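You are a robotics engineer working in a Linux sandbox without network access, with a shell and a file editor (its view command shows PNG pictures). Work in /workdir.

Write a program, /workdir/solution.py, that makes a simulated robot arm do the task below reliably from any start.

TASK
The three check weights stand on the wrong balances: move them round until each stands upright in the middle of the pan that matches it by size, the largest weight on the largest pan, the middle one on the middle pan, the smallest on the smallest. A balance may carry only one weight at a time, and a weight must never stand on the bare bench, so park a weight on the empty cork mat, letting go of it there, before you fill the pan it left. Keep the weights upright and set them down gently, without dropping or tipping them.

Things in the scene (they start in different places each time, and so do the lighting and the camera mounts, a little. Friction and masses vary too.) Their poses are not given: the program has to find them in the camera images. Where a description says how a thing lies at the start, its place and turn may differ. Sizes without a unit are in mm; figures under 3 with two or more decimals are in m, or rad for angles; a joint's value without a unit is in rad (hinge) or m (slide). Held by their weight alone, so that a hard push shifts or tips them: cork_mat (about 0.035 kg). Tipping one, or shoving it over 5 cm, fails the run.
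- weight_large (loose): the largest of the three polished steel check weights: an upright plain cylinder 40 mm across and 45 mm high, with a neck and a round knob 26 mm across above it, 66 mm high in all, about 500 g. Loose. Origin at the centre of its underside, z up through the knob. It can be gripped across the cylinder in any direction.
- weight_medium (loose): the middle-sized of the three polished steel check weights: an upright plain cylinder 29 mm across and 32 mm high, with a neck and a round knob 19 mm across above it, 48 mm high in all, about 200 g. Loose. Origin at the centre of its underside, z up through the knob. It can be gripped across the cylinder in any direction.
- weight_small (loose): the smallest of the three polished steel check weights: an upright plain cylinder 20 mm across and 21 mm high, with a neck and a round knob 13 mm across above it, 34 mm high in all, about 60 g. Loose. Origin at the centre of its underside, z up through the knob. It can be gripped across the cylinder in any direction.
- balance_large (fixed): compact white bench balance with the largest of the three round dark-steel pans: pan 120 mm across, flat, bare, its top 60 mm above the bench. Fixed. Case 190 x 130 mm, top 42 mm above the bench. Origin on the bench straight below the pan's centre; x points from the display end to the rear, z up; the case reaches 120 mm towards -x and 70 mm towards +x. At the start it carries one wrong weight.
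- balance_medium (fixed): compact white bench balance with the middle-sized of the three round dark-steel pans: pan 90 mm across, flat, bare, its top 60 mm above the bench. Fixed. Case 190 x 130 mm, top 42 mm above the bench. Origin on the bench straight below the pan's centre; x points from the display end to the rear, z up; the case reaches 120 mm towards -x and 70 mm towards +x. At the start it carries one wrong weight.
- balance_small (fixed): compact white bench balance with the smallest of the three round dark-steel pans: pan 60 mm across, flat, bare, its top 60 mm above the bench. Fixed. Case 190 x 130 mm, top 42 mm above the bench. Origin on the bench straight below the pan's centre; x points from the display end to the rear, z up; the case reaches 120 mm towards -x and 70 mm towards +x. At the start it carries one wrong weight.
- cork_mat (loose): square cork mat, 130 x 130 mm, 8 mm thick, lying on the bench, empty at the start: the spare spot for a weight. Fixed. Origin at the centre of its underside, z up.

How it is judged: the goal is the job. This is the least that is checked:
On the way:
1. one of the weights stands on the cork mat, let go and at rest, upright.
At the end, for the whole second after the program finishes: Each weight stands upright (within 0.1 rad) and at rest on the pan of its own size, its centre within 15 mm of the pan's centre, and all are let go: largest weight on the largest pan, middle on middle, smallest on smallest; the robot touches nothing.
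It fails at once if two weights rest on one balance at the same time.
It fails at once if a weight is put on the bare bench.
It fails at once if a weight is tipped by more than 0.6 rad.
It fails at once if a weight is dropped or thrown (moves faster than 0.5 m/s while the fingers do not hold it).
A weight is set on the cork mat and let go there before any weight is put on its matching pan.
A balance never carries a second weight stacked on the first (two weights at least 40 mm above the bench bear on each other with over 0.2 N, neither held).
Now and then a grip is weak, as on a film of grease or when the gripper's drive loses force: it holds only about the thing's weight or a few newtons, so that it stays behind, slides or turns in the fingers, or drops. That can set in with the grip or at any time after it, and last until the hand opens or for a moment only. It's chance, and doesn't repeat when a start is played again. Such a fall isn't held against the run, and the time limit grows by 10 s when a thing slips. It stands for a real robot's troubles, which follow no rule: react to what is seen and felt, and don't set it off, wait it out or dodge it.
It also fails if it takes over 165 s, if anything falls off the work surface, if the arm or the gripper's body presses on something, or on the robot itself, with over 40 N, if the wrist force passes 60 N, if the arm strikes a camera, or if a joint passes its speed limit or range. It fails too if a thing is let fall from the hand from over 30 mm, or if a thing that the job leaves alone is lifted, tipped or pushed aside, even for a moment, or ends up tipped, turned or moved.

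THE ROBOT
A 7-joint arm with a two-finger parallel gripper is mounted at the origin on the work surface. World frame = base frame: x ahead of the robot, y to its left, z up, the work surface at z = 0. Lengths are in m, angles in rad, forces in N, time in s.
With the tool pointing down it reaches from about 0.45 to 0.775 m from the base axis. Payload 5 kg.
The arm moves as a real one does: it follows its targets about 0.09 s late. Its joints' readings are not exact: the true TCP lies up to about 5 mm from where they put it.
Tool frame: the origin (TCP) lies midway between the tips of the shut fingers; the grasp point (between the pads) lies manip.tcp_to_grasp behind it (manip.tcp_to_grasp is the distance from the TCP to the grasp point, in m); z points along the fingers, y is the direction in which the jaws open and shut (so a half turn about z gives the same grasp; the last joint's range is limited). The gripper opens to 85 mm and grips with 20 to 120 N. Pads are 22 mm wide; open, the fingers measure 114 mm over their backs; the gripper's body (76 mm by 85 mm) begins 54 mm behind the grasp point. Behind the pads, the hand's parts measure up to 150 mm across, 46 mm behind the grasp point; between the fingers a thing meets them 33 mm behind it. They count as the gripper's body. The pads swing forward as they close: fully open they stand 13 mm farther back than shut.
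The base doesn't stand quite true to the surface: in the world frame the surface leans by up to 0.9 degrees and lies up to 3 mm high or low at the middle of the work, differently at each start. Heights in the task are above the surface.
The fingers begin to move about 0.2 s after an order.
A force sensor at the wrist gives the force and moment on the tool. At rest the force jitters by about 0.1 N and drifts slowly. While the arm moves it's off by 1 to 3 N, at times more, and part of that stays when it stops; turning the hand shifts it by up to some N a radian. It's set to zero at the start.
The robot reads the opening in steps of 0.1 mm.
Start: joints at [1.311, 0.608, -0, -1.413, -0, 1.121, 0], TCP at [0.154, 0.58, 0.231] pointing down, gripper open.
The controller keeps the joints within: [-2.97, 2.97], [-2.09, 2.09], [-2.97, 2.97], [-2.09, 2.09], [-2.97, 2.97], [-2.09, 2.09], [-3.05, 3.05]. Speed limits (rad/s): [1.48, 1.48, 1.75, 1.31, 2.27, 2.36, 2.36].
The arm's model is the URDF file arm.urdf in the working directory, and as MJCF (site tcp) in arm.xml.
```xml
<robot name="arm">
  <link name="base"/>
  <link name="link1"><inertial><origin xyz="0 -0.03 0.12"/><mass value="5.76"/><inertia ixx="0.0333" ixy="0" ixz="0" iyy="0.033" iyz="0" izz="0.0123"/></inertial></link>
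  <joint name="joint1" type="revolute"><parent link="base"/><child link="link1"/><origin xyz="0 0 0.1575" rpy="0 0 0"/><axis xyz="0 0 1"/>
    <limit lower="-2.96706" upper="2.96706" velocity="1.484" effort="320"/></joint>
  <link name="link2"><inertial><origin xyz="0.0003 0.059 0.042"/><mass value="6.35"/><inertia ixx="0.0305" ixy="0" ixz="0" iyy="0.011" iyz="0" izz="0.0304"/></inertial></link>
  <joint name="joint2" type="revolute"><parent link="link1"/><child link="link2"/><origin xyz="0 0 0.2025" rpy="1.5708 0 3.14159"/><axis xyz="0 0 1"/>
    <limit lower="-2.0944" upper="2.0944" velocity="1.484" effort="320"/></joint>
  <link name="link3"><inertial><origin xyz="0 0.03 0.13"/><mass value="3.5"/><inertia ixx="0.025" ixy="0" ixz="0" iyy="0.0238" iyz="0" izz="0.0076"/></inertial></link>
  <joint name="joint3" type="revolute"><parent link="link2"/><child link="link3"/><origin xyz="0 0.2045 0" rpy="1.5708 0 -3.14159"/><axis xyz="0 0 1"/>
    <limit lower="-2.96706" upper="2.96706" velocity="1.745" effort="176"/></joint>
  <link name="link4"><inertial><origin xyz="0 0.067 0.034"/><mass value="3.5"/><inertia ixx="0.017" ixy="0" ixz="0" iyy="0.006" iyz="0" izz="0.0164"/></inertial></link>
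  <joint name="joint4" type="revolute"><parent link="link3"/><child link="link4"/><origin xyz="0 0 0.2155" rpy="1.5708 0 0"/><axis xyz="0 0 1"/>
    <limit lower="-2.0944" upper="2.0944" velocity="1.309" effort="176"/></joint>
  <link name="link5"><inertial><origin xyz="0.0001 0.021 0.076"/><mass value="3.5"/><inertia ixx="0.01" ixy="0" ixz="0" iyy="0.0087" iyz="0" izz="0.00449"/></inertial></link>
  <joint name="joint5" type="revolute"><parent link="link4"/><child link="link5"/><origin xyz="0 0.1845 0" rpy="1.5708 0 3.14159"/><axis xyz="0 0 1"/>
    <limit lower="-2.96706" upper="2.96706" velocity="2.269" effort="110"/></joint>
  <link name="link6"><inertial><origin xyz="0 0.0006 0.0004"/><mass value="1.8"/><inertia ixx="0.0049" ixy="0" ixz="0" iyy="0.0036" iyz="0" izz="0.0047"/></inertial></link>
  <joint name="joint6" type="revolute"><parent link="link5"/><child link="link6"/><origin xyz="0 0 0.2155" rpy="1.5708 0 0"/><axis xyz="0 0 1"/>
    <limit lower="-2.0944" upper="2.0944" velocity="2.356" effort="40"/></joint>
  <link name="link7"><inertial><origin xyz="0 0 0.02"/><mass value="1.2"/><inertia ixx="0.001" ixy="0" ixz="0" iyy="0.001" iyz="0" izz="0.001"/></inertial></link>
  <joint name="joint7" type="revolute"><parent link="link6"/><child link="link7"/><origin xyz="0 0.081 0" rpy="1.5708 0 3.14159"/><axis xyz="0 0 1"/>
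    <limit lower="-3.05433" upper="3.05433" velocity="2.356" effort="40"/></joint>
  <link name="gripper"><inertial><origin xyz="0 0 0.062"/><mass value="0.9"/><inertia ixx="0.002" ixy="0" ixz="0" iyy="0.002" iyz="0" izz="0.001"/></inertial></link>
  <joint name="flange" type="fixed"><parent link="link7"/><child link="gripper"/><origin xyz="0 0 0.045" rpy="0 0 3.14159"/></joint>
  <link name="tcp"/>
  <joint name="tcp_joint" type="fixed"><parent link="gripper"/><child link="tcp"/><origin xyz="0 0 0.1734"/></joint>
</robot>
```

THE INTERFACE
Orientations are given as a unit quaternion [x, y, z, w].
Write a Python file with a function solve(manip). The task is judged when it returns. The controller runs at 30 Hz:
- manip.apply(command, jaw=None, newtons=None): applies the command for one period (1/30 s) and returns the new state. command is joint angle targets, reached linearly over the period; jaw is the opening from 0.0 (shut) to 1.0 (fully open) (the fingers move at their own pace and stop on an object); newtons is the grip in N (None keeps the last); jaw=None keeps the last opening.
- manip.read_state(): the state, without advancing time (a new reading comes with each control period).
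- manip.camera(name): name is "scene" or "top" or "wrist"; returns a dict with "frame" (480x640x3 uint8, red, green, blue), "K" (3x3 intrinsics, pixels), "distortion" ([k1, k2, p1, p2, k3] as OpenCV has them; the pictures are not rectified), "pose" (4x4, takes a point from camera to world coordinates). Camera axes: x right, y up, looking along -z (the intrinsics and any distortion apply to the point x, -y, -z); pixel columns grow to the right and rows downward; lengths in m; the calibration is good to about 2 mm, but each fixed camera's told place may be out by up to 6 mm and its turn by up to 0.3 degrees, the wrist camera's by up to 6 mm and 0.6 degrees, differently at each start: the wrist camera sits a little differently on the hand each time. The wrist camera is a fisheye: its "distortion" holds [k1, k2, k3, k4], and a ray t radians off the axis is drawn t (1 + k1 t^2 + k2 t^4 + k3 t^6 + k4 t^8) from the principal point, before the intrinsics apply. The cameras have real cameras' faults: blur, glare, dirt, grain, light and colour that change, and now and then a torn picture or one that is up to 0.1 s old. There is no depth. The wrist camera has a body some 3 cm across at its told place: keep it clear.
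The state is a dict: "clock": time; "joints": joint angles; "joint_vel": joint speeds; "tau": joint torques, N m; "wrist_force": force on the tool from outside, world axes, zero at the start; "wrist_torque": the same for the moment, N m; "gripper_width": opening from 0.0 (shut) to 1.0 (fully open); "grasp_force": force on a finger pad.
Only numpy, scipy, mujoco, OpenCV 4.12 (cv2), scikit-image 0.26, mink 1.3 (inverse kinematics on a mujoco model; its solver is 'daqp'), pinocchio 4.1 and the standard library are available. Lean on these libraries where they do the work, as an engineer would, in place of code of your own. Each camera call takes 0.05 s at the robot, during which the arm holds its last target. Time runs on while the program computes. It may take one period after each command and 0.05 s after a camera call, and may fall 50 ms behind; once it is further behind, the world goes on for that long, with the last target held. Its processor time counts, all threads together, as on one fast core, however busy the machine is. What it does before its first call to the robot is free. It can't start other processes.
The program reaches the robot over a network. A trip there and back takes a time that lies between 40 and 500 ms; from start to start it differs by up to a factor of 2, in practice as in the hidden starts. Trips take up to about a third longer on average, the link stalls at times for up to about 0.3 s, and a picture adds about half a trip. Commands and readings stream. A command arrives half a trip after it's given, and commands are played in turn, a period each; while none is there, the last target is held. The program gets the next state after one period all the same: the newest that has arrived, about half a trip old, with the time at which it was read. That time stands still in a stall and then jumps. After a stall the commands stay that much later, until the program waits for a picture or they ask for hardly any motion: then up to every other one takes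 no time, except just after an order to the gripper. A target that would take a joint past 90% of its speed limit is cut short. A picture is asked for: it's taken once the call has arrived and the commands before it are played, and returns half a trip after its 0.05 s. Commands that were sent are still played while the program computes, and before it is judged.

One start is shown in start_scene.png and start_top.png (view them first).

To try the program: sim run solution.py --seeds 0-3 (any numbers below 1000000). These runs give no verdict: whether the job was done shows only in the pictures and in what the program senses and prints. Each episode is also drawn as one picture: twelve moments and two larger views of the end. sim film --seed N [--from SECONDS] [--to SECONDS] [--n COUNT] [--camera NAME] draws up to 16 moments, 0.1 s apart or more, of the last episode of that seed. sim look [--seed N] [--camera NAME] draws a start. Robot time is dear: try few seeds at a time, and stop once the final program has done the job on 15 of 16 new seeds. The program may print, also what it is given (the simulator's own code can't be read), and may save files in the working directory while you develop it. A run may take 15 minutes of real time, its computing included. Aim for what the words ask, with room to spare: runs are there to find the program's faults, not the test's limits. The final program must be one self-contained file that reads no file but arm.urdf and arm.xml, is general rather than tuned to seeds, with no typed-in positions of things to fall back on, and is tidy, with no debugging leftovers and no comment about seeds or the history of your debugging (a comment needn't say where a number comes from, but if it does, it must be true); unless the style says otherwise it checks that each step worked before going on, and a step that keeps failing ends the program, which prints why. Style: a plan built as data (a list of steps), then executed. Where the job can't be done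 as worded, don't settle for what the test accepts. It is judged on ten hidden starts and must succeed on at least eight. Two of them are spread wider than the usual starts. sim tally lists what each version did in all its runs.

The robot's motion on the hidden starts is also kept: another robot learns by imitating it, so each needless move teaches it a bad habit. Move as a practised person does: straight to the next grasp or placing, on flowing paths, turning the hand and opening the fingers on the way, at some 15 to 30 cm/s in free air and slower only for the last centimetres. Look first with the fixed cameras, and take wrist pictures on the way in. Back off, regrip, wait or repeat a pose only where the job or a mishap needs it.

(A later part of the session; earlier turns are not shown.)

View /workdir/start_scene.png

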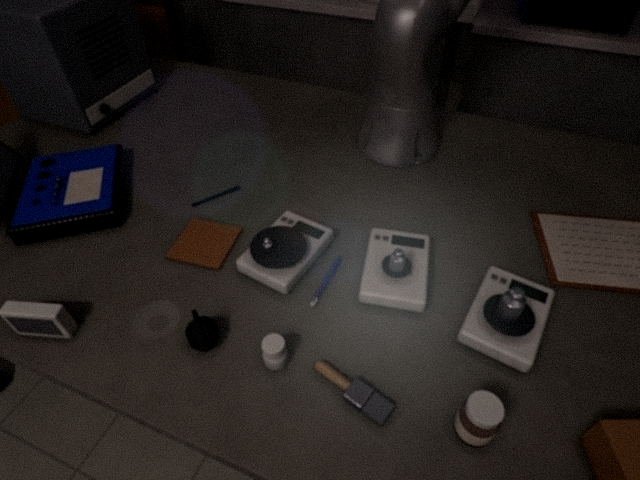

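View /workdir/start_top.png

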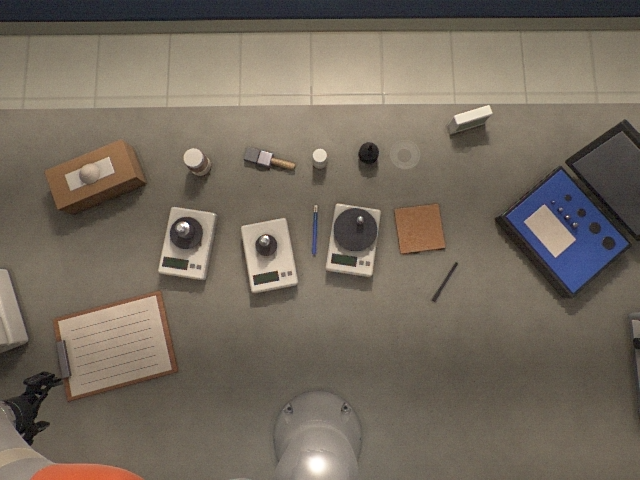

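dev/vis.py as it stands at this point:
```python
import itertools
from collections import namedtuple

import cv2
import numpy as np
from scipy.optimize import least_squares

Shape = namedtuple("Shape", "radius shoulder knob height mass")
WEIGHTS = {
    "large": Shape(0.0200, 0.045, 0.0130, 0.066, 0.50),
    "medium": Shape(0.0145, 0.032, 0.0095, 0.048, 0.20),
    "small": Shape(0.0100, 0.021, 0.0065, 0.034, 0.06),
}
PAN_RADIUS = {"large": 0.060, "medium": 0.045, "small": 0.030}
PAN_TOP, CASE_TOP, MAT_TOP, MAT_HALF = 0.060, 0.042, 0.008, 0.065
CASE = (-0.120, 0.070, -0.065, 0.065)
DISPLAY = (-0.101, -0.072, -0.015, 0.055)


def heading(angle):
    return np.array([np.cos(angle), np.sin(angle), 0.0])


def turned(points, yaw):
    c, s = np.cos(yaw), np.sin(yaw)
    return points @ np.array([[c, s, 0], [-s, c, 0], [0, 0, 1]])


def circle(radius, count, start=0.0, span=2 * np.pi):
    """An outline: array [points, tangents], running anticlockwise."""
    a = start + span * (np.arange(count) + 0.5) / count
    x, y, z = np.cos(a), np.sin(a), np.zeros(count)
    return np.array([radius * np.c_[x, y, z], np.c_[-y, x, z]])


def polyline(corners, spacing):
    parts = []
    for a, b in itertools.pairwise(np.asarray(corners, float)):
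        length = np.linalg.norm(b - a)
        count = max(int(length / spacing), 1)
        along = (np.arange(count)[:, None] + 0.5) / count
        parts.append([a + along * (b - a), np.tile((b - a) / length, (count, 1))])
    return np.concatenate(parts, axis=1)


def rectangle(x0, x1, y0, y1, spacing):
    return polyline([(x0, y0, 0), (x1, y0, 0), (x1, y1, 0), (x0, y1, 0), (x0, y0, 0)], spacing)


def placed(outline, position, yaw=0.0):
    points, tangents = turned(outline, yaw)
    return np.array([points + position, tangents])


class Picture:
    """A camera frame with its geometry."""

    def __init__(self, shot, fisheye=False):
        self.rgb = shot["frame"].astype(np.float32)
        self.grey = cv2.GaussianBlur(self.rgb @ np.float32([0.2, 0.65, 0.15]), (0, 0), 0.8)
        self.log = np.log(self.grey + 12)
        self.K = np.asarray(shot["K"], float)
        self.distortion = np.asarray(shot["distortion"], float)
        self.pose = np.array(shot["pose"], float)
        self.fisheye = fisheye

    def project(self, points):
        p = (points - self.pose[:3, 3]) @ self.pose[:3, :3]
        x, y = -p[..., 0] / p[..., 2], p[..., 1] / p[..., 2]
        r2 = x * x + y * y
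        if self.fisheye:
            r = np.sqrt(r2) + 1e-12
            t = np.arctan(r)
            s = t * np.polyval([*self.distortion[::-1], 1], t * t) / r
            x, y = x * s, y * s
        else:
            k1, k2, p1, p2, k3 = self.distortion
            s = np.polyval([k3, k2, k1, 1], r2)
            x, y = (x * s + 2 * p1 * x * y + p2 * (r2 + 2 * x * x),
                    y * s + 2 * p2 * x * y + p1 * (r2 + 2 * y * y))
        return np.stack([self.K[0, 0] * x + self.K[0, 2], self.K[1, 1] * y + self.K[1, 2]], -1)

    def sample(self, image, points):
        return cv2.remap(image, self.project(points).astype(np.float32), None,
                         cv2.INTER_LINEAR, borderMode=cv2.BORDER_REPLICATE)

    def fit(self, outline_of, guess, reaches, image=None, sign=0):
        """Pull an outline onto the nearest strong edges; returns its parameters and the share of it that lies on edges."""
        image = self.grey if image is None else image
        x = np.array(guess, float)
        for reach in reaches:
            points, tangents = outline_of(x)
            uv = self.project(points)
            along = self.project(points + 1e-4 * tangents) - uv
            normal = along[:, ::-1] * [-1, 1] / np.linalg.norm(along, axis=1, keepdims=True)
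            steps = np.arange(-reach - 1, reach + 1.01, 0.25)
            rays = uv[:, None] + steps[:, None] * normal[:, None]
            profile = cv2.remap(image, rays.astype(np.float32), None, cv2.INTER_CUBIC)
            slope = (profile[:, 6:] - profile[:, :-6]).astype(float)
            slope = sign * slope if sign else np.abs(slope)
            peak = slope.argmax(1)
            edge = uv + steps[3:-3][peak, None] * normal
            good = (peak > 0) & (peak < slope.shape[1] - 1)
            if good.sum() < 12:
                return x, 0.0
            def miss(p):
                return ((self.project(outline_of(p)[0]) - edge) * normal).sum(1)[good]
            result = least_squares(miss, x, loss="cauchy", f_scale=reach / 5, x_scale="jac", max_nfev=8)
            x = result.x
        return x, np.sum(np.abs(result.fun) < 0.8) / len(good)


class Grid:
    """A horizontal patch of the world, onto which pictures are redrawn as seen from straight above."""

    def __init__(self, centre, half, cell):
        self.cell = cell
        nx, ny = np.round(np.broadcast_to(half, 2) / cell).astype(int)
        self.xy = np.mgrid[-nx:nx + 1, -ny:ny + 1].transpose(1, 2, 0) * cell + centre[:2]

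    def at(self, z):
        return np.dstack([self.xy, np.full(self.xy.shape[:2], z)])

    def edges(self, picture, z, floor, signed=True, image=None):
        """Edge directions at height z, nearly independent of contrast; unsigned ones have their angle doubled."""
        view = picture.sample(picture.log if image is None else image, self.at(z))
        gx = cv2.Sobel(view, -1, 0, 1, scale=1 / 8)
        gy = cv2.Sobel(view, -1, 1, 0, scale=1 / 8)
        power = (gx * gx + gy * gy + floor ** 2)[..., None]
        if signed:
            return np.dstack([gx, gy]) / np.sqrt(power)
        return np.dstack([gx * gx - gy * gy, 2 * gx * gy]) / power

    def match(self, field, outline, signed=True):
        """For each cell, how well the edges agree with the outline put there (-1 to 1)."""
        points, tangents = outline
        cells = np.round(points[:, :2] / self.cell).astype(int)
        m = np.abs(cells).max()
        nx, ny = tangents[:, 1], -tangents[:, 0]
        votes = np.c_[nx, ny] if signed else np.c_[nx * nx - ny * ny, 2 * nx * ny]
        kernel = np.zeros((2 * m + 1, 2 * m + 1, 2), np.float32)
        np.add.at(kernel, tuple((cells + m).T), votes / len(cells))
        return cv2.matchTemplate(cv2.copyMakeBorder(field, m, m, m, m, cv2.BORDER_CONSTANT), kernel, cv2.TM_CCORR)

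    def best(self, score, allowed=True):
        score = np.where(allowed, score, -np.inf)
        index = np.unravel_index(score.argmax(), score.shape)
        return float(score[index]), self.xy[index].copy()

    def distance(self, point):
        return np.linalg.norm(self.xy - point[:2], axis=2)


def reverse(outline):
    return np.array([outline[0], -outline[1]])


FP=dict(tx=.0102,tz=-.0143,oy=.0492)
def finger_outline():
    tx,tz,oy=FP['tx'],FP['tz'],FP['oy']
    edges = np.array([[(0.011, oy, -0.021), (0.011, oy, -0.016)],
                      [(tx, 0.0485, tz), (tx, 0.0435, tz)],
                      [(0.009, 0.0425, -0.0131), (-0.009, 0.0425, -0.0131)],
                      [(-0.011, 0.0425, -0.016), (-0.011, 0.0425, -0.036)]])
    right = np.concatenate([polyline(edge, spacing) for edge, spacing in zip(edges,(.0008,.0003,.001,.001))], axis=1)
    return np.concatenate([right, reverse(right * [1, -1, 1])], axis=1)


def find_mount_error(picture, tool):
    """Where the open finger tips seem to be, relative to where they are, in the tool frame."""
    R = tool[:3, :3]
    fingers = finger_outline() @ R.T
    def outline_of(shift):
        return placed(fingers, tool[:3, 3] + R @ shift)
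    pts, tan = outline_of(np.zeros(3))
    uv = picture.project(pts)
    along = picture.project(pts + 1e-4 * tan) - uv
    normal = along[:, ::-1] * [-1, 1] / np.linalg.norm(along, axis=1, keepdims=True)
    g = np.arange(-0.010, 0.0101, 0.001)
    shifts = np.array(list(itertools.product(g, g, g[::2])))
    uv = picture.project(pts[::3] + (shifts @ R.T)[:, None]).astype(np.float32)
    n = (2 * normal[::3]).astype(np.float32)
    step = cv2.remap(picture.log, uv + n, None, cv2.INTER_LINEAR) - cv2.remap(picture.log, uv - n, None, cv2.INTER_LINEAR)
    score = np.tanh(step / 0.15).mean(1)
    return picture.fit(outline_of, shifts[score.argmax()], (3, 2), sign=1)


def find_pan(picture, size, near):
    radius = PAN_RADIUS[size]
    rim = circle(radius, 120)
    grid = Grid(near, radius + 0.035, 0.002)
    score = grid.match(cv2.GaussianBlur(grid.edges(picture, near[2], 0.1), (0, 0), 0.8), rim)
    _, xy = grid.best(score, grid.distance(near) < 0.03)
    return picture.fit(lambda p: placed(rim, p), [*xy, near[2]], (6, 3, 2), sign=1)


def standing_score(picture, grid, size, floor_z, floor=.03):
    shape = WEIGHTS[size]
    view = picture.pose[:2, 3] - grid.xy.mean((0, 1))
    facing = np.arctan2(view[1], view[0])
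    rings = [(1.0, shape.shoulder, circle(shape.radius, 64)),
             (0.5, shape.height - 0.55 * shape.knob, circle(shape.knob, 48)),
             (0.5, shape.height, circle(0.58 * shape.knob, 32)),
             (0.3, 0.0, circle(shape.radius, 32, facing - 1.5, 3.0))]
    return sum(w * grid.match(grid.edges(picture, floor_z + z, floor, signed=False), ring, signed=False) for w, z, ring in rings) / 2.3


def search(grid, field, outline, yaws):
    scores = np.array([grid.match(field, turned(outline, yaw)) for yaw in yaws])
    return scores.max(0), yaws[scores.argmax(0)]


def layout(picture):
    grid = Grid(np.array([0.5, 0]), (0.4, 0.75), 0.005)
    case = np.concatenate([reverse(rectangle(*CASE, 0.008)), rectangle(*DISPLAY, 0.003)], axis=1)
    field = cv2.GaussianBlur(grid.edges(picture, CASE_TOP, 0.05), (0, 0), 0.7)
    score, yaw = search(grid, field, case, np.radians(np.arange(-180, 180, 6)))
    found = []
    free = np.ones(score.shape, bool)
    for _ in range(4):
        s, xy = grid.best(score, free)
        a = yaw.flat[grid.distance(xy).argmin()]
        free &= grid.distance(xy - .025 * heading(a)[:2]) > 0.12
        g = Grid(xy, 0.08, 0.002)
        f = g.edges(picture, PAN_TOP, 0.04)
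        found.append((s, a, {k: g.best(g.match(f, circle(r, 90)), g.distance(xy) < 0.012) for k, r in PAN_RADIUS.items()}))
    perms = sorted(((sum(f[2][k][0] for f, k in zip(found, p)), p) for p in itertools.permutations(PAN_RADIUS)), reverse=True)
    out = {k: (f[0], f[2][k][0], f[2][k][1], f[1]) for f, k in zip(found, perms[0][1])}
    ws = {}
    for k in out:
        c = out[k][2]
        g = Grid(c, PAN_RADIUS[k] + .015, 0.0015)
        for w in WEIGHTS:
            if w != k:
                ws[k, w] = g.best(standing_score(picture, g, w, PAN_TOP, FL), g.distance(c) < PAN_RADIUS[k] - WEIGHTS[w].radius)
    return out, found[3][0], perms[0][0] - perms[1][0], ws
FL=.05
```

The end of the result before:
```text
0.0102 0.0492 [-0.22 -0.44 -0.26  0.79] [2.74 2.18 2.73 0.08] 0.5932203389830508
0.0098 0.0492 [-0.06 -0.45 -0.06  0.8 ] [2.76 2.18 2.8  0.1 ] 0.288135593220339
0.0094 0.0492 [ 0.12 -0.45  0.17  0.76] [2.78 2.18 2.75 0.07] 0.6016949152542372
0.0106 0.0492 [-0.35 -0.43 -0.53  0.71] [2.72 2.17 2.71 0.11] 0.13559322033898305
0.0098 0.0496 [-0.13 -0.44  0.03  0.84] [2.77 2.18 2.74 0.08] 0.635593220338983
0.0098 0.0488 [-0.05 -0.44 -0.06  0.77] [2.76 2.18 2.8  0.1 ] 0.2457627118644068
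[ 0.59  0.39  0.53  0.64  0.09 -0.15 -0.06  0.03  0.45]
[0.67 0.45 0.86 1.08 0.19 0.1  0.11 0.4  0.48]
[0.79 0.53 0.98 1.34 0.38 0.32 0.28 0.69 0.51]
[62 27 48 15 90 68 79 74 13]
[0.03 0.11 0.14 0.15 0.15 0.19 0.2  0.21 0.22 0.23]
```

```bash
cd /workdir; cat > solution.py <<'E'
"""Move three check weights onto the balances that match them, using a cork mat as the spare spot.

The top camera gives the layout, from which a list of moves is planned. On the way in to each
grasp the wrist camera measures the pan and the weight; each weight is then set down by feel.
Poses of the hand are [x, y, z, yaw, pitch], with pitch 0 pointing straight down.
"""
import itertools
from collections import namedtuple
from dataclasses import dataclass

import cv2
import mink
import mujoco
import numpy as np
from scipy.optimize import least_squares
from scipy.spatial.transform import Rotation

# Things (m, kg). "grip" is how far above its underside the finger tips hold a weight.
Shape = namedtuple("Shape", "radius shoulder knob height mass grip")
WEIGHTS = {
    "large": Shape(0.0200, 0.045, 0.0130, 0.066, 0.50, 0.020),
    "medium": Shape(0.0145, 0.032, 0.0095, 0.048, 0.20, 0.008),
    "small": Shape(0.0100, 0.021, 0.0065, 0.034, 0.06, 0.006),
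}
PAN_RADIUS = {"large": 0.060, "medium": 0.045, "small": 0.030}
PAN_TOP, CASE_TOP, MAT_TOP, MAT_HALF = 0.060, 0.042, 0.008, 0.065
CASE = (-0.120, 0.070, -0.065, 0.065)       # x and y extents in a balance's frame
DISPLAY = (-0.101, -0.072, -0.015, 0.055)

# Visible edges of an open finger pad with its rounded corners, in the tool frame, and their point spacing.
FINGER_EDGES = (
    ((0.0110, 0.0496, -0.0210), (0.0110, 0.0496, -0.0160), 0.0008),
    ((0.0098, 0.0485, -0.0143), (0.0098, 0.0435, -0.0143), 0.0003),
    ((0.0090, 0.0425, -0.0131), (-0.0090, 0.0425, -0.0131), 0.0010),
    ((-0.0110, 0.0425, -0.0160), (-0.0110, 0.0425, -0.0360), 0.0010),
)

# Motion (m, s, rad, N).
PERIOD = 1 / 30
CRUISE, VERTICAL, APPROACH, CREEP, TURN_RATE = 0.28, 0.18, 0.06, 0.004, 1.2
BLEND = 12              # periods over which corners and changes of speed are smoothed
CREEP_LEAD = 0.0007     # the arm is stiff and its readings are late, so a creeping target stays this close to them
INNER_RADIUS = 0.47     # paths bend round the base at this distance
LOOK_HEIGHT = 0.10
FULL_OPENING, JAW_MARGIN, GRIP_FORCE = 0.085, 0.030, 20.0
ATTEMPTS = 4

UP = np.array([0.0, 0.0, 1.0])
Move = namedtuple("Move", "weight source target")


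class Mishap(Exception):
    """A step went wrong and may be tried again."""


class Failure(Exception):
    """The job can't go on."""


@dataclass
class Station:
    """A pan or the mat: the centre of its top face, and its turn."""
    centre: np.ndarray
    yaw: float


# ---------------------------------------------------------------- outlines
# An outline is an array [points, tangents]; it runs anticlockwise round its darker side.

def heading(angle):
    return np.array([np.cos(angle), np.sin(angle), 0.0])


def azimuth(vector):
    return np.arctan2(vector[1], vector[0])


def turned(vectors, yaw):
    c, s = np.cos(yaw), np.sin(yaw)
    return vectors @ np.array([[c, s, 0], [-s, c, 0], [0, 0, 1]])


def placed(outline, position, yaw=0.0):
    points, tangents = turned(outline, yaw)
    return np.array([points + position, tangents])


def flipped(outline):
    return np.array([outline[0], -outline[1]])


def joined(outlines):
    return np.concatenate(list(outlines), axis=1)


def circle(radius, count, start=0.0, span=2 * np.pi):
    angle = start + span * (np.arange(count) + 0.5) / count
    x, y, z = np.cos(angle), np.sin(angle), np.zeros(count)
    return np.array([radius * np.c_[x, y, z], np.c_[-y, x, z]])


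def segment(start, end, spacing):
    span = np.subtract(end, start)
    length = np.linalg.norm(span)
    count = max(int(length / spacing), 1)
    along = (np.arange(count)[:, None] + 0.5) / count
    return np.array([start + along * span, np.tile(span / length, (count, 1))])


def rectangle(x0, x1, y0, y1, spacing):
    corners = [(x0, y0, 0), (x1, y0, 0), (x1, y1, 0), (x0, y1, 0), (x0, y0, 0)]
    return joined(segment(a, b, spacing) for a, b in itertools.pairwise(corners))


MAT_OUTLINE = flipped(rectangle(-MAT_HALF, MAT_HALF, -MAT_HALF, MAT_HALF, 0.003))


# ---------------------------------------------------------------- pictures

def lookup(image, pixels, interpolation=cv2.INTER_LINEAR):
    return cv2.remap(image, pixels.astype(np.float32), None, interpolation, borderMode=cv2.BORDER_REPLICATE)


class Picture:
    """A camera frame with its geometry."""

    def __init__(self, shot, fisheye=False):
        self.rgb = cv2.GaussianBlur(shot["frame"].astype(np.float32), (0, 0), 0.8)
        self.grey = self.rgb @ np.float32([0.2, 0.65, 0.15])
        self.log = np.log(self.grey + 12)
        self.K = np.asarray(shot["K"], float)
        self.distortion = np.asarray(shot["distortion"], float)
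        self.pose = np.array(shot["pose"], float)
        self.fisheye = fisheye

    def warmth(self):
        """An image in which cork is bright whatever the light."""
        return np.log((self.rgb[..., 0] + 12) / (self.rgb[..., 2] + 12))

    def project(self, points):
        p = (points - self.pose[:3, 3]) @ self.pose[:3, :3]
        x, y = -p[..., 0] / p[..., 2], p[..., 1] / p[..., 2]
        r2 = x * x + y * y
        if self.fisheye:
            r = np.sqrt(r2) + 1e-12
            angle = np.arctan(r)
            scale = angle * np.polyval([*self.distortion[::-1], 1], angle * angle) / r
            x, y = x * scale, y * scale
        else:
            k1, k2, p1, p2, k3 = self.distortion
            scale = np.polyval([k3, k2, k1, 1], r2)
            x, y = (x * scale + 2 * p1 * x * y + p2 * (r2 + 2 * x * x),
                    y * scale + 2 * p2 * x * y + p1 * (r2 + 2 * y * y))
        return np.stack([self.K[0, 0] * x + self.K[0, 2], self.K[1, 1] * y + self.K[1, 2]], -1)

    def trace(self, outline):
        """An outline's pixels, and its normals in the image, pointing to the brighter side."""
        points, tangents = outline
        pixels = self.project(points)
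        along = self.project(points + 1e-4 * tangents) - pixels
        return pixels, along[:, ::-1] * [-1, 1] / np.linalg.norm(along, axis=1, keepdims=True)

    def fit(self, image, outline_of, guess, reaches):
        """Pull an outline onto the strongest edges within each reach (pixels) in turn.

        Returns its parameters and the share of it that then lies on edges.
        """
        params = np.array(guess, float)
        for reach in reaches:
            pixels, normals = self.trace(outline_of(params))
            steps = np.arange(-reach - 1, reach + 1.01, 0.25)
            profile = lookup(image, pixels[:, None] + steps[:, None] * normals[:, None], cv2.INTER_CUBIC)
            slope = profile[:, 6:] - profile[:, :-6]
            peak = slope.argmax(1)
            edges = pixels + steps[3:-3][peak, None] * normals
            found = (peak > 0) & (peak < slope.shape[1] - 1)
            if found.sum() < 12:
                return params, 0.0
            result = least_squares(
                lambda p: ((self.project(outline_of(p)[0]) - edges) * normals).sum(1)[found],
                params, loss="cauchy", f_scale=reach / 5, x_scale="jac", max_nfev=8)
            params = result.x
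        return params, np.sum(np.abs(result.fun) < 0.8) / len(found)


class Grid:
    """A horizontal patch of the world, on which pictures are redrawn as seen from straight above."""

    def __init__(self, centre, half, cell):
        nx, ny = np.round(np.broadcast_to(half, 2) / cell).astype(int)
        self.xy = np.mgrid[-nx:nx + 1, -ny:ny + 1].transpose(1, 2, 0) * cell + centre[:2]
        self.centre, self.cell = np.array(centre[:2]), cell

    def distance(self, point):
        return np.linalg.norm(self.xy - point[:2], axis=2)

    def view(self, picture, image, z):
        return lookup(image, picture.project(np.dstack([self.xy, np.full(self.xy.shape[:2], z)])))

    def edges(self, picture, image, z, faint, signed=True):
        """Edge directions at height z, all as strong once above `faint`; unsigned ones have their angle doubled."""
        view = self.view(picture, image, z)
        gx, gy = cv2.Sobel(view, -1, 0, 1, scale=1 / 8), cv2.Sobel(view, -1, 1, 0, scale=1 / 8)
        power = (gx * gx + gy * gy + faint ** 2)[..., None]
        if signed:
            return cv2.GaussianBlur(np.dstack([gx, gy]) / np.sqrt(power), (0, 0), 0.7)
        return np.dstack([gx * gx - gy * gy, 2 * gx * gy]) / power

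    def match(self, edges, outline, signed=True):
        """For each cell, how well the edges agree with the outline put there, from -1 to 1."""
        points, tangents = outline
        cells = np.round(points[:, :2] / self.cell).astype(int)
        m = np.abs(cells).max()
        nx, ny = tangents[:, 1], -tangents[:, 0]
        votes = np.c_[nx, ny] if signed else np.c_[nx * nx - ny * ny, 2 * nx * ny]
        kernel = np.zeros((2 * m + 1, 2 * m + 1, 2), np.float32)
        np.add.at(kernel, tuple((cells + m).T), votes / len(cells))
        return cv2.matchTemplate(cv2.copyMakeBorder(edges, m, m, m, m, cv2.BORDER_CONSTANT), kernel, cv2.TM_CCORR)

    def match_turned(self, edges, outline, yaws, signed=True):
        """For each cell, the best agreement over the yaws, and that yaw."""
        scores = np.array([self.match(edges, turned(outline, yaw), signed) for yaw in yaws])
        return scores.max(0), yaws[scores.argmax(0)]

    def best(self, score, allowed=True):
        """The highest allowed score and its cell."""
        score = np.where(allowed, score, -1.0)
        cell = np.unravel_index(score.argmax(), score.shape)
        return float(score[cell]), cell


# ---------------------------------------------------------------- finding things

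def find_balances(picture):
    """Find cases by their rim and display, then tell them apart by their pans."""
    grid = Grid((0.5, 0.0), (0.36, 0.72), 0.006)
    outline = joined([flipped(rectangle(*CASE, 0.008)), rectangle(*DISPLAY, 0.003)])
    score, yaws = grid.match_turned(grid.edges(picture, picture.log, CASE_TOP, 0.05), outline,
                                    np.radians(np.arange(-180, 180, 7.5)))
    candidates, free = [], np.ones(score.shape, bool)
    for _ in range(6):
        case_score, cell = grid.best(score, free)
        free &= grid.distance(grid.xy[cell]) > 0.12
        patch = Grid(grid.xy[cell], 0.08, 0.002)
        edges = patch.edges(picture, picture.log, PAN_TOP, 0.04)
        options = {}
        for size, radius in PAN_RADIUS.items():
            pan_score, at = patch.best(patch.match(edges, circle(radius, 90)), patch.distance(patch.centre) < 0.015)
            options[size] = (2 * case_score + pan_score) / 3, Station(np.r_[patch.xy[at], PAN_TOP], yaws[cell])
        candidates.append(options)
    choices = ({size: options[size] for size, options in zip(PAN_RADIUS, trio)}
               for trio in itertools.permutations(candidates, 3))
    best = max(choices, key=lambda choice: sum(score for score, _ in choice.values()))
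    if min(score for score, _ in best.values()) < 0.42:
        raise Mishap("the three balances are not all to be seen")
    return {size: station for size, (_, station) in best.items()}


def find_mat(picture):
    grid = Grid((0.5, 0.0), (0.36, 0.72), 0.006)
    warmth = picture.warmth()
    score, yaws = grid.match_turned(grid.edges(picture, warmth, MAT_TOP, 0.05), MAT_OUTLINE,
                                    np.radians(np.arange(0, 90, 6)))
    best, cell = grid.best(score)
    if best < 0.5:
        raise Mishap("the cork mat is not to be seen")
    return Station(np.r_[grid.xy[cell], MAT_TOP], yaws[cell])


def find_standing(picture, size, floor, reach, cell):
    """The best place for an upright weight within reach of the point `floor`, and how well it fits there."""
    shape = WEIGHTS[size]
    grid = Grid(floor, reach + shape.radius + 3 * cell, cell)
    facing = azimuth(picture.pose[:3, 3] - floor)
    rings = ((0.43, shape.shoulder, circle(shape.radius, 64)),
             (0.22, shape.height - 0.55 * shape.knob, circle(shape.knob, 48)),
             (0.22, shape.height, circle(0.58 * shape.knob, 32)),
             (0.13, 0.0, circle(shape.radius, 32, facing - 1.5, 3.0)))
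    faint = 0.03 if picture.fisheye else 0.05
    score = sum(share * grid.match(grid.edges(picture, picture.log, floor[2] + z, faint, signed=False), ring, False)
                for share, z, ring in rings)
    best, at = grid.best(score, grid.distance(floor) <= reach)
    return best, np.r_[grid.xy[at], floor[2]]


def find_wrong_weights(picture, stations):
    """Which wrong weight stands on each pan: {weight: (pan, position)}, the likelier of the two arrangements."""
    fits = {(weight, pan): find_standing(picture, weight, stations[pan].centre,
                                         PAN_RADIUS[pan] - WEIGHTS[weight].radius, 0.0015)
            for weight, pan in itertools.permutations(WEIGHTS, 2)}
    sizes = list(WEIGHTS)
    arrangements = [list(zip(sizes, sizes[shift:] + sizes[:shift])) for shift in (1, 2)]
    pairs = max(arrangements, key=lambda pairs: sum(fits[pair][0] for pair in pairs))
    return {weight: (pan, fits[weight, pan][1]) for weight, pan in pairs}


def find_mount_error(picture, tool):
    """The wrist camera's error of place in the tool frame, from where it shows the open finger tips."""
    rotation, origin = tool[:3, :3], tool[:3, 3]
    finger = joined(segment(*edge) for edge in FINGER_EDGES)
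    fingers = placed(joined([finger, flipped(finger * [1, -1, 1])]) @ rotation.T, origin)
    steps = np.arange(-0.010, 0.0101, 0.001)
    shifts = np.array(list(itertools.product(steps, steps, steps[::2]))) @ rotation.T
    pixels = picture.project(fingers[0, ::3] + shifts[:, None])
    across = 2 * picture.trace(fingers[:, ::3])[1]
    contrast = np.tanh((lookup(picture.log, pixels + across) - lookup(picture.log, pixels - across)) / 0.15)
    fits = [picture.fit(picture.grey, lambda shift: placed(fingers, shift), guess, (3, 2))
            for guess in shifts[np.argsort(-contrast.mean(1))[:4]]]
    shift, support = max(fits, key=lambda fit: fit[1])
    if support < 0.5:
        raise Mishap("the finger tips are not to be seen in the wrist picture")
    return rotation.T @ shift


def measure_pan(picture, size, near):
    """The centre of a pan from a wrist picture; its height follows from how large it looks."""
    rim = circle(PAN_RADIUS[size], 120)
    grid = Grid(near, PAN_RADIUS[size] + 0.035, 0.002)
    _, cell = grid.best(grid.match(grid.edges(picture, picture.log, near[2], 0.1), rim), grid.distance(near) < 0.03)
    centre, support = picture.fit(picture.grey, lambda p: placed(rim, p), [*grid.xy[cell], near[2]], (6, 3, 2))
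    print("pan", size, centre * 1e3, support)
    if support < 0.55 or abs(centre[2] - PAN_TOP) > 0.02:
        raise Mishap(f"the {size} pan is not clear in the wrist picture")
    return centre


def measure_mat(picture, near):
    """The mat from a wrist picture, in which the hand hides part of it."""
    warmth = picture.warmth()
    grid = Grid(near.centre, 0.125, 0.003)
    score, yaws = grid.match_turned(grid.edges(picture, warmth, near.centre[2], 0.08), MAT_OUTLINE,
                                    near.yaw + np.radians(np.arange(-6, 7, 3)))
    _, cell = grid.best(score, grid.distance(near.centre) < 0.03)
    params, support = picture.fit(warmth, lambda p: placed(MAT_OUTLINE, p[:3], p[3]),
                                  [*grid.xy[cell], near.centre[2], yaws[cell]], (7, 4, 2))
    print("mat", params * 1e3, support)
    if support < 0.4 or abs(params[2] - MAT_TOP) > 0.02:
        raise Mishap("the cork mat is not clear in the wrist picture")
    return Station(params[:3], params[3])


# ---------------------------------------------------------------- the arm

def hand_rotation(yaw, pitch):
    return Rotation.from_euler("ZYX", [yaw, pitch, np.pi]).as_matrix()


def upright(position):
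    """The hand pointing down at a position, with the last joint in the middle of its range."""
    return np.r_[position, azimuth(position), 0.0]


def raised(pose, height):
    return pose + np.r_[height * UP, 0.0, 0.0]


class Arm:
    """Streams smooth paths of the hand and keeps the latest readings."""

    def __init__(self, manip, model):
        self.manip, self.state = manip, manip.read_state()
        self.target, self.sensed = mink.Configuration(model), mink.Configuration(model)
        self.target.update(self.state["joints"])
        self.hand_task = mink.FrameTask("tcp", "site", position_cost=1.0, orientation_cost=0.5)
        self.elbow_task = mink.PostureTask(model, cost=[0, 0, 0.05, 0, 0, 0, 0])
        self.elbow_task.set_target(np.zeros(model.nq))
        tool = self.tool()
        self.pose = np.r_[tool[:3, 3], azimuth(tool[:3, 0]), 0.0]
        self.opening = FULL_OPENING

    def tool(self):
        self.sensed.update(self.state["joints"])
        return self.sensed.get_transform_frame_to_world("tcp", "site").as_matrix()

    @property
    def position(self):
        return self.tool()[:3, 3]

    @property
    def width(self):
        return self.state["gripper_width"] * FULL_OPENING

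    @property
    def lift(self):
        return self.state["wrist_force"][2]

    def step(self, pose):
        rotation = mink.SO3.from_matrix(hand_rotation(*pose[3:]))
        self.hand_task.set_target(mink.SE3.from_rotation_and_translation(rotation, pose[:3]))
        for _ in range(2):
            change = mink.solve_ik(self.target, [self.hand_task, self.elbow_task], 1.0, "daqp", damping=1e-5)
            self.target.integrate_inplace(change, 1.0)
        self.pose = np.array(pose)
        self.state = self.manip.apply(self.target.q, jaw=self.opening / FULL_OPENING, newtons=GRIP_FORCE)

    def hold(self, seconds, until=lambda: False):
        """Keep the pose; True as soon as the condition is met."""
        for _ in range(round(seconds / PERIOD)):
            self.step(self.pose)
            if until():
                return True
        return False

    def path(self, legs):
        """Poses, one a period, along legs of (goal, speed), with the corners rounded."""
        poses, times = [self.pose], [0.0]
        for goal, speed in legs:
            line = np.linspace(poses[-1], goal, 21)
            radius = np.linalg.norm(line[:, :2], axis=1)
            line[:, :2] *= np.maximum(min(INNER_RADIUS, radius[0], radius[-1]) / radius, 1)[:, None]
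            for pose in line[1:]:
                change = pose - poses[-1]
                times.append(times[-1] + max(np.linalg.norm(change[:3]) / speed, np.abs(change[3:]).max() / TURN_RATE))
                poses.append(pose)
        clock = np.arange(1 - BLEND, times[-1] / PERIOD + BLEND) * PERIOD
        window = np.hanning(BLEND + 2)[1:-1]
        return np.column_stack([np.convolve(np.interp(clock, times, column), window / window.sum(), "valid")
                                for column in np.transpose(poses)])[1:]

    def follow(self, legs, until=lambda: False):
        """Move along the legs; if the condition is met on the way, brake and return True."""
        path = self.path(legs)
        for index, pose in enumerate(path):
            self.step(pose)
            if until():
                for ahead in np.cumsum([0.75, 0.5, 0.25]):
                    self.step(np.array([np.interp(index + ahead, range(len(path)), column) for column in path.T]))
                return True
        return False


# ---------------------------------------------------------------- the plan

def moves_from(places, first):
    """Park the weight `first`, then keep filling the pan that has just been left."""
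    moves = [Move(first, places[first], "mat")]
    while (free := moves[-1].source) != first:
        moves.append(Move(free, places[free], free))
    return moves + [Move(first, "mat", first)]


def plan_moves(places, stations, start):
    """The list of moves with the least travel."""
    def travel(moves):
        stops = [start] + [stations[name].centre for move in moves for name in (move.source, move.target)]
        return np.linalg.norm(np.diff(stops, axis=0), axis=1).sum()
    return min((moves_from(places, first) for first in places), key=travel)


def retry(action, what):
    for _ in range(ATTEMPTS):
        try:
            return action()
        except Mishap as mishap:
            print(f"{what}: {mishap}")
    raise Failure(f"{what} failed {ATTEMPTS} times")


# ---------------------------------------------------------------- the job

class Job:
    def __init__(self, manip, model):
        self.manip, self.arm = manip, Arm(manip, model)
        self.mount_error = np.zeros(3)
        self.stations, self.places, self.positions = {}, {}, {}

    def wrist_picture(self):
        self.arm.hold(2 * PERIOD)
        picture = Picture(self.manip.camera("wrist"), fisheye=True)
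        picture.pose[:3, 3] -= hand_rotation(*self.arm.pose[3:]) @ self.mount_error
        return picture

    def survey(self):
        picture = Picture(self.manip.camera("top"))
        self.stations = {**find_balances(picture), "mat": find_mat(picture)}
        for weight, (pan, position) in find_wrong_weights(picture, self.stations).items():
            self.places[weight], self.positions[weight] = pan, position

    def calibrate(self):
        self.mount_error = find_mount_error(Picture(self.manip.camera("wrist"), fisheye=True), self.arm.tool())

    def clearance(self, start, end, moved):
        """The height that passes over all other weights near a straight line."""
        line = np.linspace(start[:2], end[:2], 50)
        tops = [position[2] + WEIGHTS[weight].height + 0.02 for weight, position in self.positions.items()
                if weight != moved and np.linalg.norm(line - position[:2], axis=1).min() < 0.11]
        return max([PAN_TOP + 0.03, *tops])

    def go_over(self, goal):
        """Take the empty hand up clear of whatever it is at, and across to a pose."""
        arm = self.arm
        height = self.clearance(arm.pose, goal, None)
        legs = [(raised(arm.pose, height - arm.pose[2]), VERTICAL)] if arm.pose[2] < height else []
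        arm.follow(legs + [(raised(goal, max(height - goal[2], 0)), CRUISE)])

    def inspect(self, weight):
        picture, place = self.wrist_picture(), self.places[weight]
        station = self.stations[place]
        if place != "mat":
            station.centre = measure_pan(picture, place, station.centre)
        reach = PAN_RADIUS.get(place, 0.03) - 0.005
        score, position = find_standing(picture, weight, station.centre, reach, 0.0007)
        print("weight", weight, position * 1e3, self.positions[weight] * 1e3, score)
        if score < 0.5:
            raise Mishap("not seen")
        self.positions[weight] = position

    def pick(self, weight):
        arm, shape = self.arm, WEIGHTS[weight]
        self.go_over(upright(self.positions[weight] + LOOK_HEIGHT * UP))
        retry(lambda: self.inspect(weight), "looking")
        grasp = upright(self.positions[weight] + shape.grip * UP)
        arm.opening = 2 * shape.radius + JAW_MARGIN
        arm.follow([(raised(grasp, shape.height), VERTICAL), (raised(grasp, 0.015), VERTICAL), (grasp, APPROACH)])
        arm.opening = 0.0
        arm.hold(2.0, until=lambda: arm.state["grasp_force"] > 0.6 * GRIP_FORCE)
        print("gripped", arm.width, arm.state["grasp_force"], arm.state["clock"])

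    def place(self, weight, target):
        arm, shape = self.arm, WEIGHTS[weight]
        station = self.stations[target]
        height = max(self.clearance(arm.pose, station.centre, weight) + shape.grip,
                     self.positions[weight][2] + shape.height + 0.01)
        legs = [(raised(arm.pose, height - arm.pose[2]), VERTICAL), (upright(np.r_[station.centre[:2], height]), CRUISE)]
        if target == "mat":
            arm.follow(legs)
            legs = []
            station = self.stations[target] = retry(lambda: measure_mat(self.wrist_picture(), station), "mat")
        goal = upright(station.centre + shape.grip * UP)
        arm.follow(legs + [(raised(goal, 0.02), VERTICAL), (raised(goal, 0.003), APPROACH)])
        base = arm.lift
        while arm.pose[2] > goal[2] - 0.008 and arm.lift < base + 2.5:
            arm.step(raised(arm.pose, -np.clip(CREEP_LEAD - (arm.position[2] - arm.pose[2]), 0, CREEP * PERIOD)))
        print("touch", weight, target, (arm.position[2] - goal[2]) * 1e3, arm.lift - base, arm.state["clock"])
        #PUSH
        arm.step(raised(arm.pose, arm.position[2] - arm.pose[2]))
        arm.opening = 2 * shape.radius + JAW_MARGIN
        arm.hold(2.0, until=lambda: arm.width > 2 * shape.radius + 0.004)
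        self.places[weight], self.positions[weight] = target, station.centre.copy()

    def run(self):
        retry(self.calibrate, "calibrating the wrist camera")
        retry(self.survey, "surveying the bench")
        plan = plan_moves(self.places, self.stations, self.arm.position)
        print(plan, self.mount_error)
        for move in plan:
            self.pick(move.weight)
            self.place(move.weight, move.target)
        self.go_over(raised(self.arm.pose, LOOK_HEIGHT - WEIGHTS[move.weight].grip))
        self.inspect(move.weight)


def solve(manip):
    cv2.setNumThreads(1)
    model = mujoco.MjModel.from_xml_path("arm.xml")
    try:
        Job(manip, model).run()
    except Failure as failure:
        print(f"Stopped: {failure}")
E
cat > dev/wrap_tail.py <<'E'

# ---- development wrapper: records everything
import pickle as _p, os as _os, time as _t
np.set_printoptions(precision=2, suppress=True, linewidth=160)
_solve = solve
class _Rec:
    def __init__(s, m): s.m=m; s.log=[]; s.shots=[]; s.tcp_to_grasp=m.tcp_to_grasp
    def read_state(s): return s.m.read_state()
    def apply(s, q, jaw=None, newtons=None):
        st=s.m.apply(q, jaw=jaw, newtons=newtons); s.log.append((np.array(q), jaw, newtons, st)); return st
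    def camera(s, n):
        c=s.m.camera(n); s.shots.append((n, c, s.m.read_state(), len(s.log))); return c
def solve(manip):
    r=_Rec(manip); fn='dev/data/r_%d_%d.pkl'%(_t.time()%100000,_os.getpid()); print(fn)
    try: _solve(r)
    finally: _p.dump(dict(log=r.log, shots=r.shots), open(fn,'wb'))
E
python3 - <<'E'
s=open('solution.py').read().replace("        #PUSH\n","""        if target != 'mat':
            for _ in range(30):
                arm.step(raised(arm.pose, -0.00007))
                if arm.lift > base + 38: break
            arm.hold(.4)
""")
open('dev/push.py','w').write(s+open('dev/wrap_tail.py').read())
E
sim run dev/push.py --seeds 7-8
```

```text
seed 7: ran (40.31 s, 0.41 s of it while the program computed)
  peaks (forces smoothed over 0.04 s; joint_speed as a share of its limit): {'wrist_N': 49.4, 'joint_speed': 0.47}
  printed:
    dev/data/r_18572_21520.pkl
    [Move(weight='small', source='large', target='mat'), Move(weight='large', source='medium', target='large'), Move(weight='medium', source='small', target='medium'), Move(weight='small', source='mat', target='small')] [-0. -0. -0.]
    pan large [580.6  118.8   64.13] 0.975
    weight small [605.1  139.1   64.13] [606. 137.  60.] 0.6968455910682678
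    gripped 0.018782611241217797 23.680006563663483 5.2417
    mat [485.14 275.77  14.49 202.39] 0.75
    touch small mat -1.916247677391132 5.279778463611738 9.5833
    pan medium [ 531.07 -109.42   60.65] 0.975
    weight large [ 536.67 -107.32   60.65] [ 537.  -108.5   60. ] 0.7535194158554077
    gripped 0.03913981264637002 20.741548240184784 14.45
    touch large large 0.02400433898495924 6.219935294597171 17.4833
    pan small [ 563.41 -348.96   58.31] 1.0
    weight medium [ 563.41 -356.66   58.31] [ 562. -352.   60.] 0.7234547734260559
    gripped 0.02811768149882904 21.187372505664825 23.05
    touch medium medium -0.1012039661049402 4.9204485983844375 26.1833
    weight small [486.54 276.47  14.49] [485.14 275.77  14.49] 0.545508861541748
    gripped 0.018782611241217797 23.994028866291046 31.7167
    touch small small 1.9548073991090402 3.809965266876264 36.3833
    pan small [ 563.32 -349.01   58.29] 0.9416666666666667
    weight small [ 562.62 -349.01   58.29] [ 563.41 -348.96   58.31] 0.6670678853988647
seed 8: ran (43.27 s, 0.42 s of it while the program computed)
  peaks (forces smoothed over 0.04 s; joint_speed as a share of its limit): {'wrist_N': 57.92, 'joint_speed': 0.61}
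  printed:
    dev/data/r_18572_21521.pkl
    [Move(weight='small', source='large', target='mat'), Move(weight='large', source='medium', target='large'), Move(weight='medium', source='small', target='medium'), Move(weight='small', source='mat', target='small')] [-0. -0. -0.]
    pan large [513.15 119.39  60.15] 0.9666666666666667
    weight small [484.45 121.49  60.15] [483.5 117.5  60. ] 0.7426738739013672
    gripped 0.018782611241217797 23.740713000297546 5.25
    mat [ 584.48 -409.53   13.65   34.17] 0.8023255813953488
    touch small mat -4.108229250585474 4.336858885006329 12.2583
    pan medium [ 588.87 -123.81   59.83] 0.975
    weight large [ 589.57 -121.01   59.83] [ 589.5 -124.5   60. ] 0.6399720311164856
    gripped 0.03913981264637002 21.593267619609833 16.6167
    touch large large -0.4633181260746272 7.804298037196428 19.9833
    pan small [519.94 351.4   58.59] 0.8833333333333333
    weight medium [516.44 347.2   58.59] [518.5 345.   60. ] 0.5818929076194763
    gripped 0.02811768149882904 21.651445627212524 24.5917
    touch medium medium -1.022178418626507 5.055008537834673 29.4167
    weight small [ 585.88 -410.93   13.65] [ 584.48 -409.53   13.65] 0.5491291284561157
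    gripped 0.018670140515222484 23.67580622434616 34.5
    touch small small 5.257503625550913 6.366879577338132 39.0417
    pan small [520.01 351.43  58.85] 0.9916666666666667
    weight small [517.21 348.63  58.85] [519.94 351.4   58.59] 0.7057490348815918
seed 7 drawn, picture: /workdir/pics/film_12_7.png
seed 8 drawn, picture: /workdir/pics/film_12_8.png
2 run
```

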